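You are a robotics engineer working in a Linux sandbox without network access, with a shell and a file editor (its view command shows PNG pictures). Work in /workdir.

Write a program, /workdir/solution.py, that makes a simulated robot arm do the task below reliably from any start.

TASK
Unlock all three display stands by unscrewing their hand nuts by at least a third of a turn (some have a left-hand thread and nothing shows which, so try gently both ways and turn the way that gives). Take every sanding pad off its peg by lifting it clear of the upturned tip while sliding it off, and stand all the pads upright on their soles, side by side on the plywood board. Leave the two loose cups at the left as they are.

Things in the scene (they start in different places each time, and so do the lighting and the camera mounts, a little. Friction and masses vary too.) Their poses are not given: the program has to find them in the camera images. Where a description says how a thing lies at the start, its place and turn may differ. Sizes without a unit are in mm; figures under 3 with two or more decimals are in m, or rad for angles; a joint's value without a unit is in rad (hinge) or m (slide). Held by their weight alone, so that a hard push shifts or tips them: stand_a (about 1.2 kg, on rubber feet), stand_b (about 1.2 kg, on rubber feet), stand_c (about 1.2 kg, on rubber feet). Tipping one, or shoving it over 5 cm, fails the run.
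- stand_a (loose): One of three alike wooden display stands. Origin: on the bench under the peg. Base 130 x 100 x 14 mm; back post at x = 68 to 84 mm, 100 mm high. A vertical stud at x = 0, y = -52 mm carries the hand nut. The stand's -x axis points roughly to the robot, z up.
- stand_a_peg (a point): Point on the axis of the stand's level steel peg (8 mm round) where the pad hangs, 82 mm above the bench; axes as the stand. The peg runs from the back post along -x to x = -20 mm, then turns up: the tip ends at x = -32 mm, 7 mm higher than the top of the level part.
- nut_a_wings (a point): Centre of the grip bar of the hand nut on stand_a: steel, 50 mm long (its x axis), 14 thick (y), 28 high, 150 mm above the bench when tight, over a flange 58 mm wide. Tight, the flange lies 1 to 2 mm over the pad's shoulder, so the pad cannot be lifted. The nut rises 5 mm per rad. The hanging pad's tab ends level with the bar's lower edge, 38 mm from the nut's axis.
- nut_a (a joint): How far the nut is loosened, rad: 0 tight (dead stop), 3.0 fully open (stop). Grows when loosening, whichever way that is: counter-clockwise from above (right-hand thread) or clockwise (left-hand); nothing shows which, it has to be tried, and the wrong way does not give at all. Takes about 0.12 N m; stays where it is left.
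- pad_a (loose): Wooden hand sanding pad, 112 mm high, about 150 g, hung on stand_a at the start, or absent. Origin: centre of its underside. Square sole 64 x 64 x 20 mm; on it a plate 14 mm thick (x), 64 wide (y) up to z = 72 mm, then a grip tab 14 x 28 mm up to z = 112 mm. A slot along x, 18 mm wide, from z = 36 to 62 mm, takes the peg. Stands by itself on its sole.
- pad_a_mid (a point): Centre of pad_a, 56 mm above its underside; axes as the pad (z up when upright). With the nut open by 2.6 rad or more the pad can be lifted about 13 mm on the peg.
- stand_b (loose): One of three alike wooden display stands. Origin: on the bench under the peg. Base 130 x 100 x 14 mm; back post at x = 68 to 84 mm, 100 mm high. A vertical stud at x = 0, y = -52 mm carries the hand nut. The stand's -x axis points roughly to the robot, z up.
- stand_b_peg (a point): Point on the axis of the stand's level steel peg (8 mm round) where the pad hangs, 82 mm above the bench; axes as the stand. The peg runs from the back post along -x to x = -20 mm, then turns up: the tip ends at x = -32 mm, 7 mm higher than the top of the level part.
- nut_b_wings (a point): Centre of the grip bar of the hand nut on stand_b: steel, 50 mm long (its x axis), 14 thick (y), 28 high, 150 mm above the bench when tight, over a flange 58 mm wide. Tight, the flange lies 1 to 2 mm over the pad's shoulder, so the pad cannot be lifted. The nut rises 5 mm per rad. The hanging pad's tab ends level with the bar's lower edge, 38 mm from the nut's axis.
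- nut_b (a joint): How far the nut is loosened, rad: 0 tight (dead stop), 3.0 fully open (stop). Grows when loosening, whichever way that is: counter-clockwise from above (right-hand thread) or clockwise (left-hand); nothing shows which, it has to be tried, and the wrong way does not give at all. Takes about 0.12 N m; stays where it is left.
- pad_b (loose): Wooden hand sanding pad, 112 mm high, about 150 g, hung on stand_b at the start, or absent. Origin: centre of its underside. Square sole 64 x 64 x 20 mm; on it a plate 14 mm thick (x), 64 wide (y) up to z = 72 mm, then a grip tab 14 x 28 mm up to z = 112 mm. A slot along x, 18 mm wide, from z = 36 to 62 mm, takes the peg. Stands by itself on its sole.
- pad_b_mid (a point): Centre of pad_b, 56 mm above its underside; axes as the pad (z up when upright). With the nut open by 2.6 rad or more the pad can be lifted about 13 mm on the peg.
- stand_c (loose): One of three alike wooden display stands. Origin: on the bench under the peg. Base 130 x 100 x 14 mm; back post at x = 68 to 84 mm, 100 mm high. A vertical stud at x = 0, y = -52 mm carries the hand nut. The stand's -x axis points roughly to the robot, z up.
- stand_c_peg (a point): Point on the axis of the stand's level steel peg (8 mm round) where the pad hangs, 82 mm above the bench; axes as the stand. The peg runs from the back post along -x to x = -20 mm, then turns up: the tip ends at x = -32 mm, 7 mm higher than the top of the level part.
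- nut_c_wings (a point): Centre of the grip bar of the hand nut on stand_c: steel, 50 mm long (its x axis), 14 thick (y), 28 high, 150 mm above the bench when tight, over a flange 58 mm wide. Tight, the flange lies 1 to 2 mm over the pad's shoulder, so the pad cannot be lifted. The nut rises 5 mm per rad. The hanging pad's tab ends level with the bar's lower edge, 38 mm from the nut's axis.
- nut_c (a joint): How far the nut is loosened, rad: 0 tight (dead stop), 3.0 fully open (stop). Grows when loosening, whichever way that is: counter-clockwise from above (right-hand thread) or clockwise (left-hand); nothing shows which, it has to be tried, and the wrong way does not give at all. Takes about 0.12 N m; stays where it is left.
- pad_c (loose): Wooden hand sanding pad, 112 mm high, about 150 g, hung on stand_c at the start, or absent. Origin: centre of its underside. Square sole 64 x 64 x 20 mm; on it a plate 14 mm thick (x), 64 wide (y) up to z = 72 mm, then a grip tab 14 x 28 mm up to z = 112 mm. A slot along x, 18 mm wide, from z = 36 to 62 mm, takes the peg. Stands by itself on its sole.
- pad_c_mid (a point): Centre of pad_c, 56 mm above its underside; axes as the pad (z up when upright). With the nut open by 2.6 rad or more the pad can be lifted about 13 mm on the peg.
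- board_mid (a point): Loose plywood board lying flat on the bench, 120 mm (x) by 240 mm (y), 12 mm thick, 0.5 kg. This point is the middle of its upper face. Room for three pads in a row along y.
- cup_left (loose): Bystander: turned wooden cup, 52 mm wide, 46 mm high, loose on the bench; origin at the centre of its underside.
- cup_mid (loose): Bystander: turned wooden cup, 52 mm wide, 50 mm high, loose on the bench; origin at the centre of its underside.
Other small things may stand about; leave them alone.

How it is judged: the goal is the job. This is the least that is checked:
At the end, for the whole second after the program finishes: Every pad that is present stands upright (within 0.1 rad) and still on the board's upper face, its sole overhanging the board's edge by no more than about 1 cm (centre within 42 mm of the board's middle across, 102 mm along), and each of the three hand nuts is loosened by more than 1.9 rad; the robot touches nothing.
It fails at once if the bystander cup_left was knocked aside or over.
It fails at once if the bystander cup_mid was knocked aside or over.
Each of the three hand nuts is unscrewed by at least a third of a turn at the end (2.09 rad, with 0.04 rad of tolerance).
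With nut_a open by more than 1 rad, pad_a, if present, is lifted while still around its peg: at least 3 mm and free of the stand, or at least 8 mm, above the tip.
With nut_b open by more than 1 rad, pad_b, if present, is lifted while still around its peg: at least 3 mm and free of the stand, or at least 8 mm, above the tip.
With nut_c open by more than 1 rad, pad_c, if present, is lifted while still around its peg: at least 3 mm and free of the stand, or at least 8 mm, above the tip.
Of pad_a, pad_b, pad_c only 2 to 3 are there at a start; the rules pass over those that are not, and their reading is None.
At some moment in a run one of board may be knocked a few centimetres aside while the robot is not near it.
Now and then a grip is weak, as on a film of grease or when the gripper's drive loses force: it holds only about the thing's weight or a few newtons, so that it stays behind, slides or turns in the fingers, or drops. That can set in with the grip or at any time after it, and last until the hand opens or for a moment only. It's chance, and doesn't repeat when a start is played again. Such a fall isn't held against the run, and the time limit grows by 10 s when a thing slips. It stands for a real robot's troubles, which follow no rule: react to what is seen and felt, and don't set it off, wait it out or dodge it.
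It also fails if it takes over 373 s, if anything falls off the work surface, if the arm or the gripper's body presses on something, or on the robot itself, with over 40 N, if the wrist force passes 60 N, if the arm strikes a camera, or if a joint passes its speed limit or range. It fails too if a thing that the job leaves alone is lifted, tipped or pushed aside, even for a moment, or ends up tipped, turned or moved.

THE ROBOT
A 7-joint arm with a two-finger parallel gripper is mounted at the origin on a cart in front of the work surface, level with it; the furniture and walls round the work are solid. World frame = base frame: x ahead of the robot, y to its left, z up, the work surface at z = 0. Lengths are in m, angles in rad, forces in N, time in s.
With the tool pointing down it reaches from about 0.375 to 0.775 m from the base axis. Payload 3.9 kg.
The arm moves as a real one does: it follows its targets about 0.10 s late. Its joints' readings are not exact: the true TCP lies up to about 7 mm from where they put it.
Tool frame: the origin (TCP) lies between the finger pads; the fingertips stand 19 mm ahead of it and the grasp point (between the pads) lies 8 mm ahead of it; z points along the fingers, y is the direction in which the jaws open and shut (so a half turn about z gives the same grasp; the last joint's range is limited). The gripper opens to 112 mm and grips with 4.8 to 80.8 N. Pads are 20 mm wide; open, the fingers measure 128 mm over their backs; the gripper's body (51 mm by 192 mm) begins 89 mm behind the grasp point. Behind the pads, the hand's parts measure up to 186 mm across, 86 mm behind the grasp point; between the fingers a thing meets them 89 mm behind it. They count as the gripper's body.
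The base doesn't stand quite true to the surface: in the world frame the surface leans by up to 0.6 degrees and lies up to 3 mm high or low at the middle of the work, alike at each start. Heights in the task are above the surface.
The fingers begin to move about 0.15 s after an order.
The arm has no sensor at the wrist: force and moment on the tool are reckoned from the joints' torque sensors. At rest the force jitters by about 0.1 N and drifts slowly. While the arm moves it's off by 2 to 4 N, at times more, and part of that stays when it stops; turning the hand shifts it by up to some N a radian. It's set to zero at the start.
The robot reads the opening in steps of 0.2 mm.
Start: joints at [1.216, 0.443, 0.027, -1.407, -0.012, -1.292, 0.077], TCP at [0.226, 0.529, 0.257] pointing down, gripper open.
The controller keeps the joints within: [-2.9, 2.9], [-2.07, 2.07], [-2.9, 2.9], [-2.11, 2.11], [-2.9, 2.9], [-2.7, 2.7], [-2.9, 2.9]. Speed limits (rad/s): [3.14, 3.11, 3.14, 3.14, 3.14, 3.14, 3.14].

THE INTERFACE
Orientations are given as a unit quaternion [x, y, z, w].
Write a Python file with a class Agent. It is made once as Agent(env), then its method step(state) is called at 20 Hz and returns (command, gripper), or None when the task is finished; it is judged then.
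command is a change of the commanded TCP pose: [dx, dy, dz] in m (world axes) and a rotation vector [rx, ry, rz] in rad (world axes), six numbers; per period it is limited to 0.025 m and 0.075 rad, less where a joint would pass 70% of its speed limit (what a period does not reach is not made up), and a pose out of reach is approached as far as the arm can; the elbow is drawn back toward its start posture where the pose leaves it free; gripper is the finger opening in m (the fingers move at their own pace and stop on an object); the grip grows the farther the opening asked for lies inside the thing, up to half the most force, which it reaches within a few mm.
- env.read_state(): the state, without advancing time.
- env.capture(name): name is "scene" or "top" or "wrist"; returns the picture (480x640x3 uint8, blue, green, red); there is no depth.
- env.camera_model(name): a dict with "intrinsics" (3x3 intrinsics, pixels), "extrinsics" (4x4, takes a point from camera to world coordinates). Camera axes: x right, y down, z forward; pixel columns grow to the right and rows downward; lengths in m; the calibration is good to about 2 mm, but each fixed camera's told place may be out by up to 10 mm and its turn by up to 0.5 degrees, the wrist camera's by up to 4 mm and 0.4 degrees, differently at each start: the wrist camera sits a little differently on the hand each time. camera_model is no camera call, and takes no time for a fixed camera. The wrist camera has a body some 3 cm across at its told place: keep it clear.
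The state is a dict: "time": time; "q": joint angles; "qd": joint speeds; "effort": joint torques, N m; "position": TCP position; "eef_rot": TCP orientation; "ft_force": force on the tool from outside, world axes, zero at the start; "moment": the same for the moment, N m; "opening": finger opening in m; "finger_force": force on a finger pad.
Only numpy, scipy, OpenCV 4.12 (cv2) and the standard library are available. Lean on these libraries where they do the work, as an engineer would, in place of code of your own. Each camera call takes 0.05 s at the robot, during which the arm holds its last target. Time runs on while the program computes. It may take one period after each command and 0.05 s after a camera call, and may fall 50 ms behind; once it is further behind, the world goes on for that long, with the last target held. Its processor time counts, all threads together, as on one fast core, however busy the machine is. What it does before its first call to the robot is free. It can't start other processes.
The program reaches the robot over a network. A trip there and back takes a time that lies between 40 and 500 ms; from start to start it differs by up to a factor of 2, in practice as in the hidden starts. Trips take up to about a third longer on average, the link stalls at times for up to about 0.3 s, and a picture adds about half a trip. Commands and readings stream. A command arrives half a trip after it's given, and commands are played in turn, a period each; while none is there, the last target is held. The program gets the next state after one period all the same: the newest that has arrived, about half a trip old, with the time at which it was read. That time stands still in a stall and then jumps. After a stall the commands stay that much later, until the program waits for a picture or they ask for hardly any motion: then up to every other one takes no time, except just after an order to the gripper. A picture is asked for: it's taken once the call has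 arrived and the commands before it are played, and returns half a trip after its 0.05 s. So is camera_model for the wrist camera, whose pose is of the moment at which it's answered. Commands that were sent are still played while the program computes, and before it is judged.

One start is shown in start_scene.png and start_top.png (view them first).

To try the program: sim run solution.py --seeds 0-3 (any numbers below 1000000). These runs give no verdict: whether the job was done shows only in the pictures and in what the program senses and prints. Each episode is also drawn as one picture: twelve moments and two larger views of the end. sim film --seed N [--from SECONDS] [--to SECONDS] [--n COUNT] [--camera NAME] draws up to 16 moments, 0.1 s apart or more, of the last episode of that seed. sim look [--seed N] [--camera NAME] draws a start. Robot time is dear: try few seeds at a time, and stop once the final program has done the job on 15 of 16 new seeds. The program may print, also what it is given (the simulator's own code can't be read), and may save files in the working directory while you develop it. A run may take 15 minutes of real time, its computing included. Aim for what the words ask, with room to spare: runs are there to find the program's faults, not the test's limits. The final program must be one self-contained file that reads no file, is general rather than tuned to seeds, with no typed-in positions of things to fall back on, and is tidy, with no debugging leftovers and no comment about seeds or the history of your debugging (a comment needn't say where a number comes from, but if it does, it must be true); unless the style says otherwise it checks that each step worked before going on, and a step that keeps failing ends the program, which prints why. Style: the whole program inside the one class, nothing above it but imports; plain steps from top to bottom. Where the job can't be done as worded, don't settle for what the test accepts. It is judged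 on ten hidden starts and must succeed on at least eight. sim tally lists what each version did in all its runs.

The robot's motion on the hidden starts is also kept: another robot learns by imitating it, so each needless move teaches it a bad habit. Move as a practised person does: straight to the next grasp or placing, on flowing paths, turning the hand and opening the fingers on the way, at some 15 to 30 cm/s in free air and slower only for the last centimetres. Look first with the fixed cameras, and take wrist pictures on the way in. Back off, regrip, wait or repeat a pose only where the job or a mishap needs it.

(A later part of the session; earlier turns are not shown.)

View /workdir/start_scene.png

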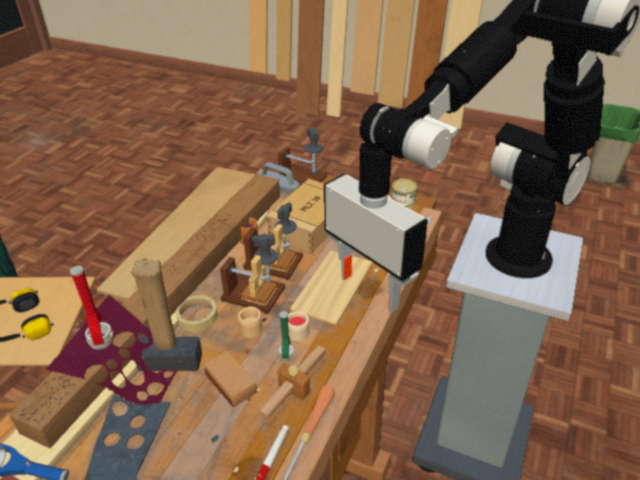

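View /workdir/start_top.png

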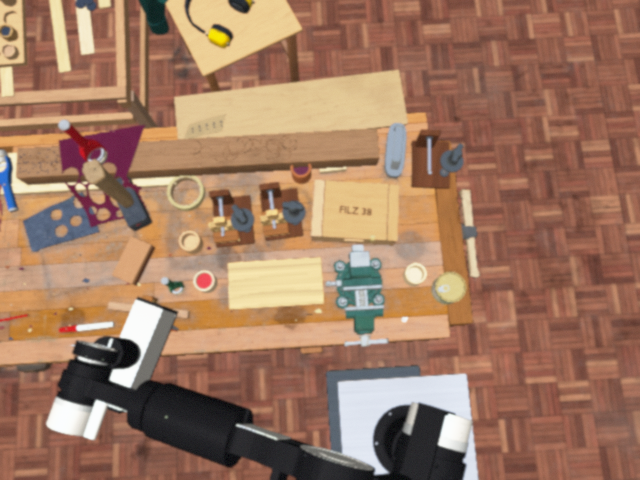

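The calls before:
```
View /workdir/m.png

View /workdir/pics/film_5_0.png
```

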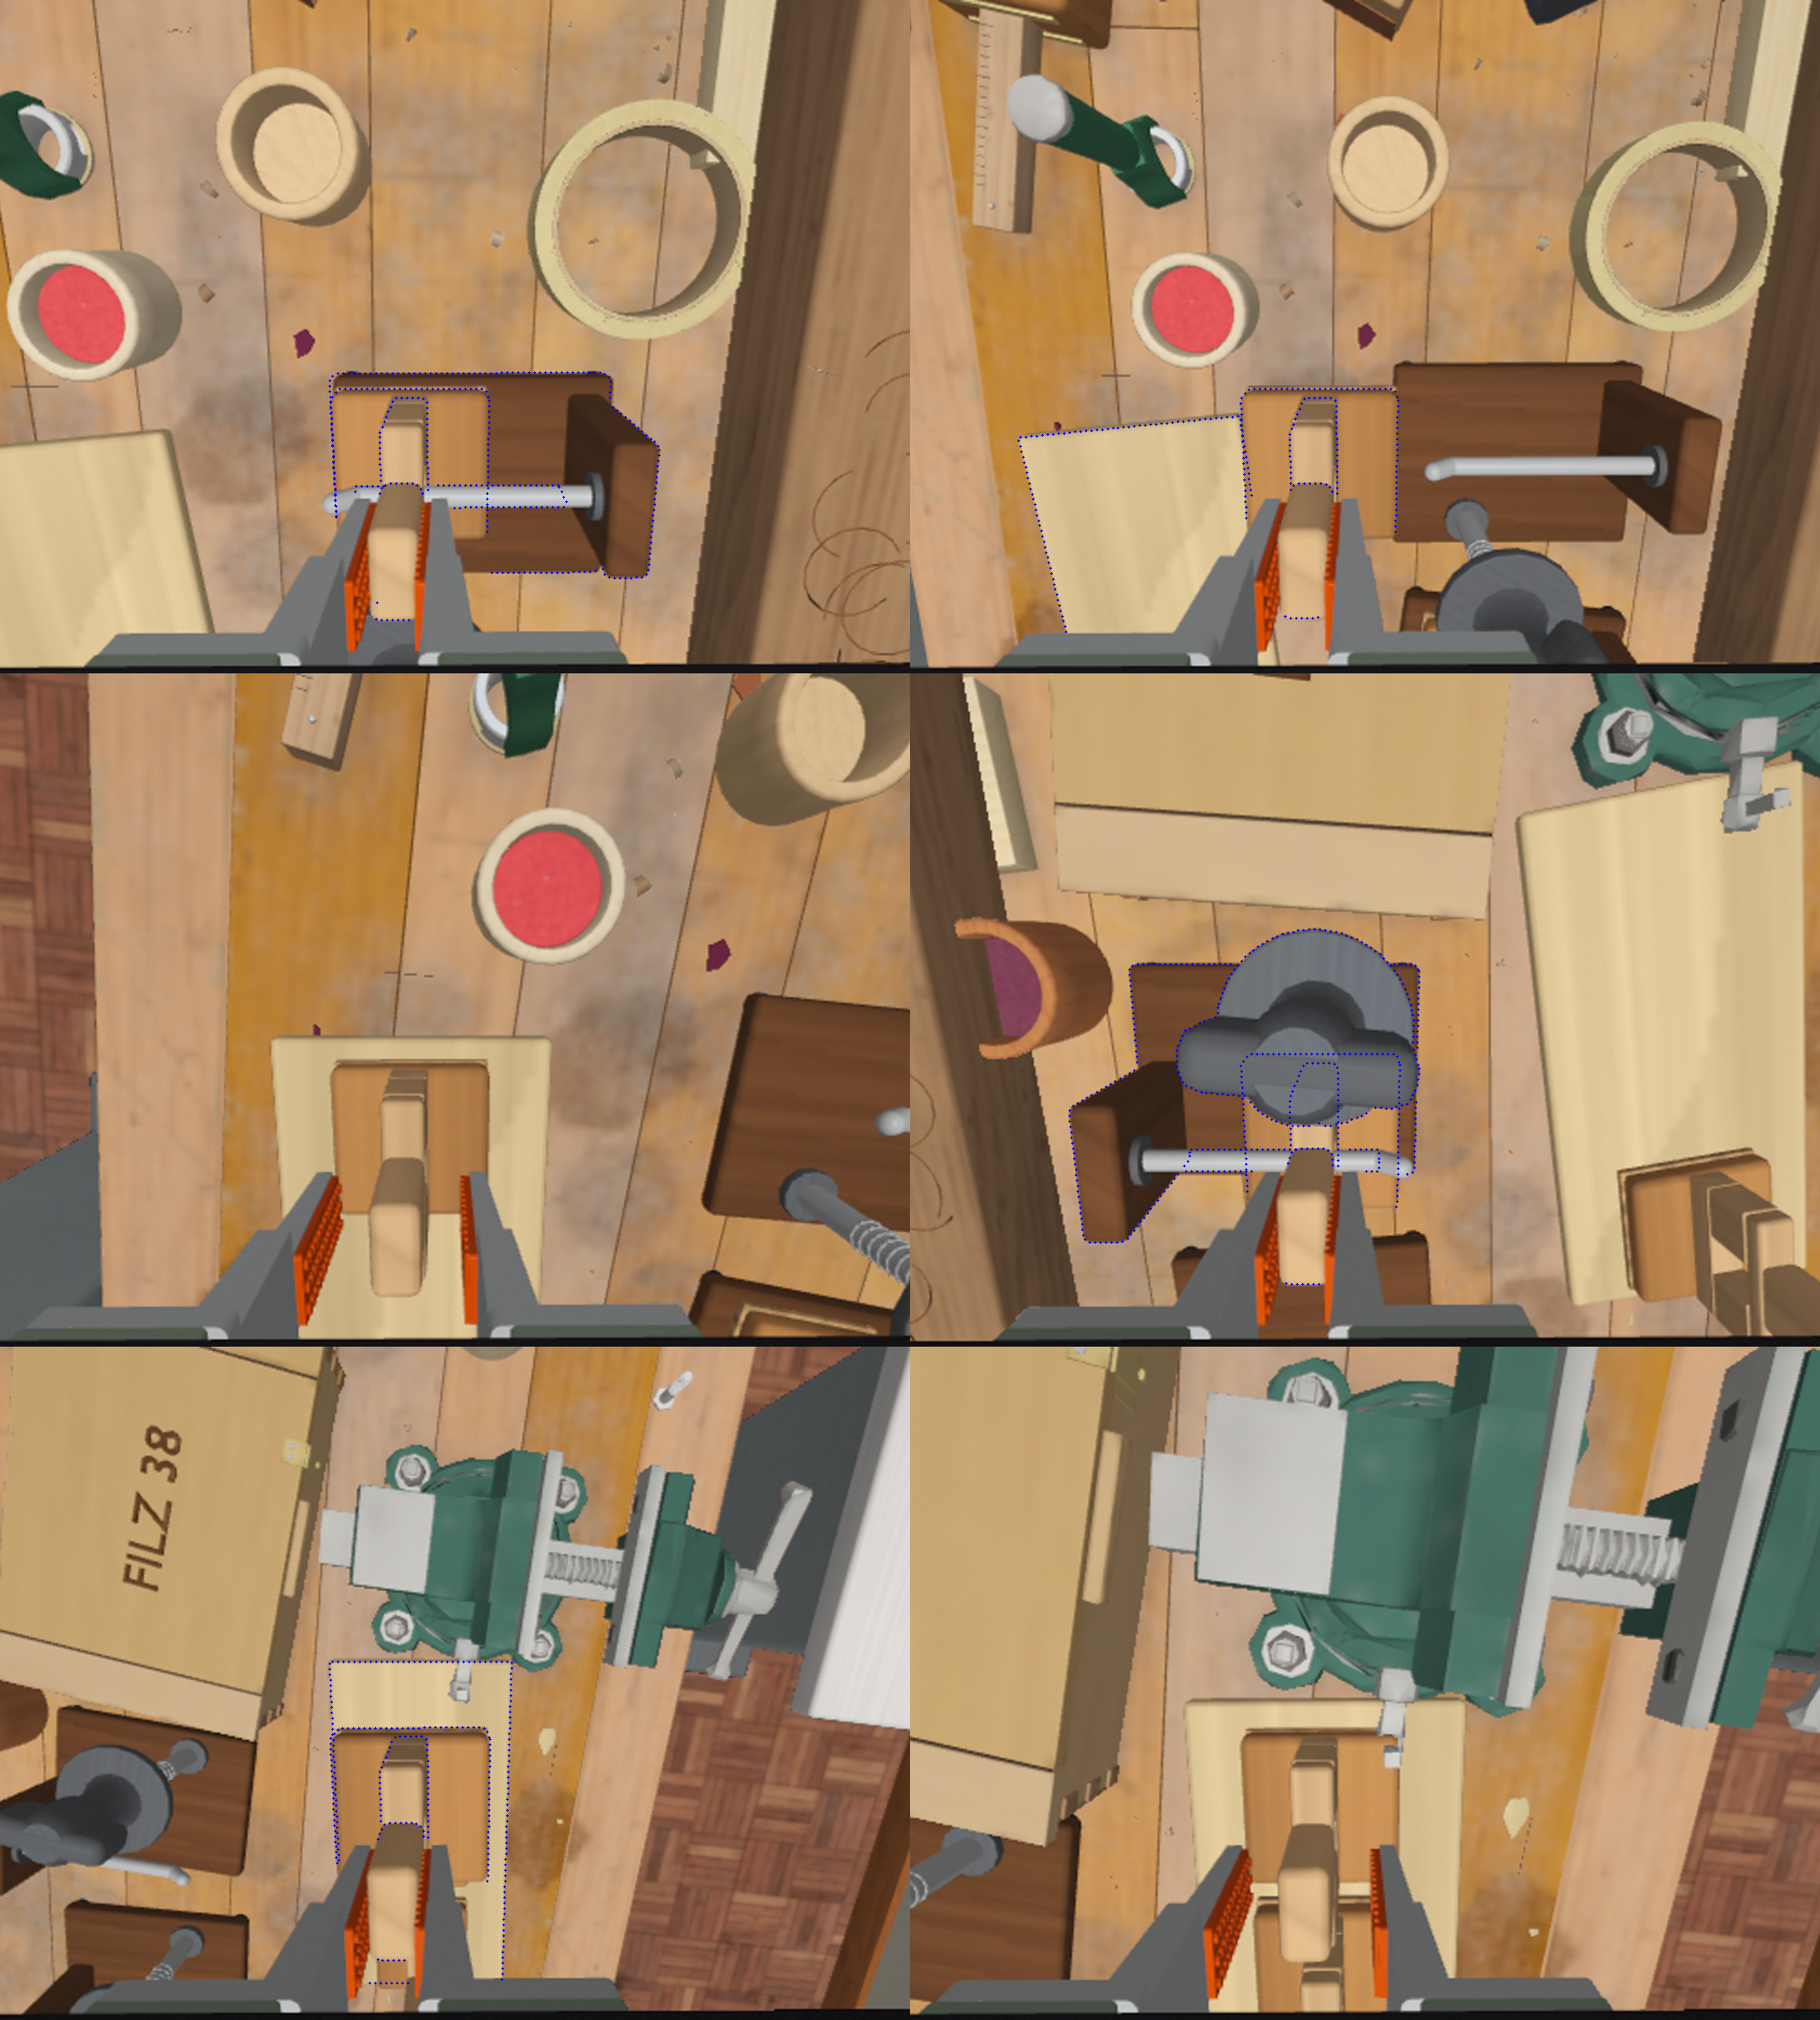

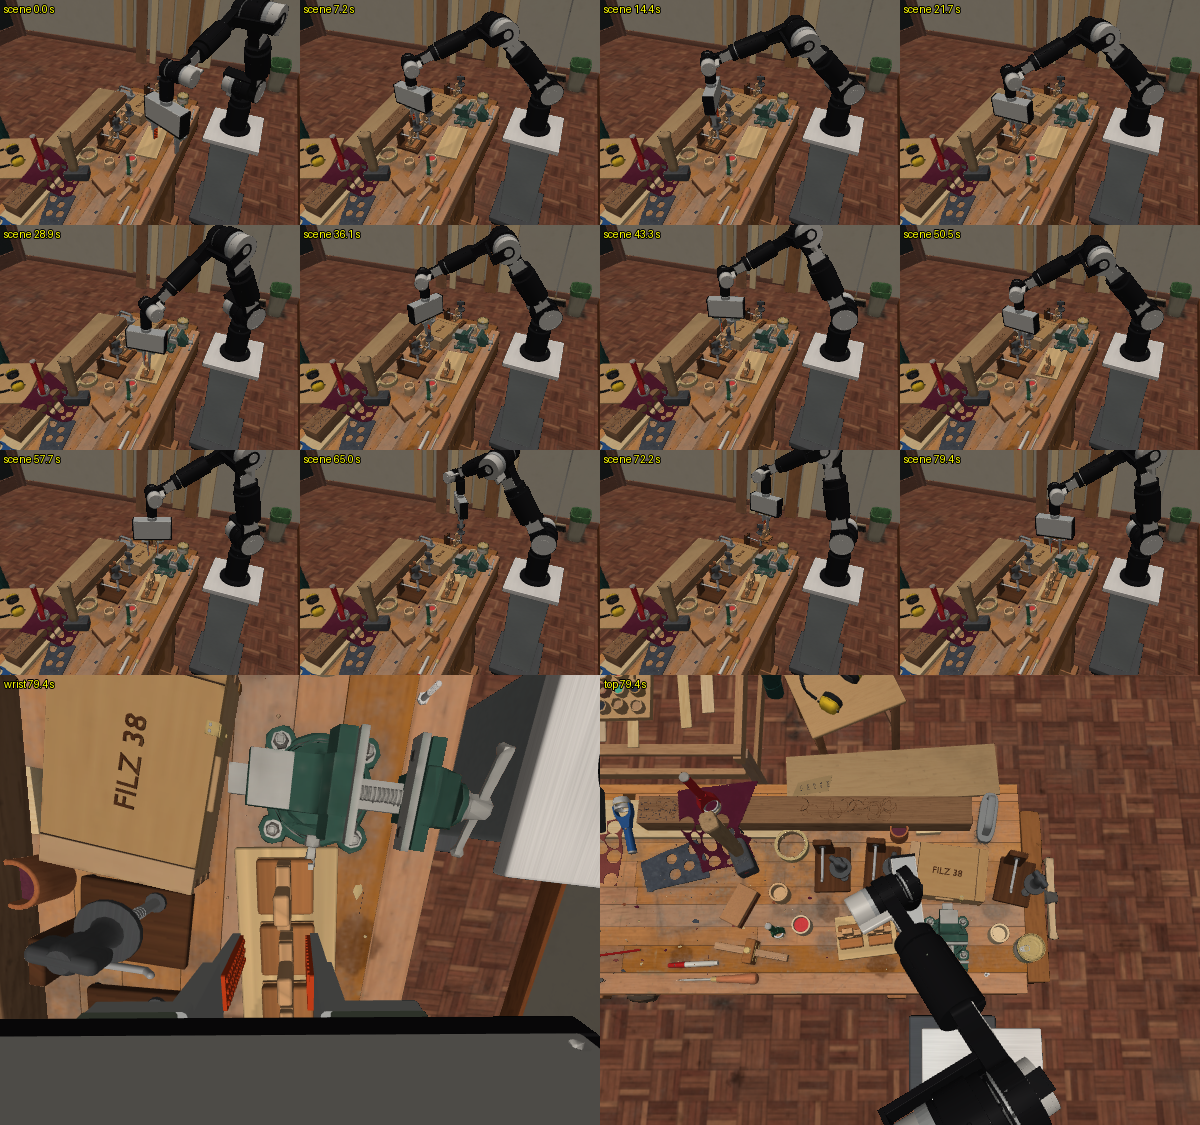

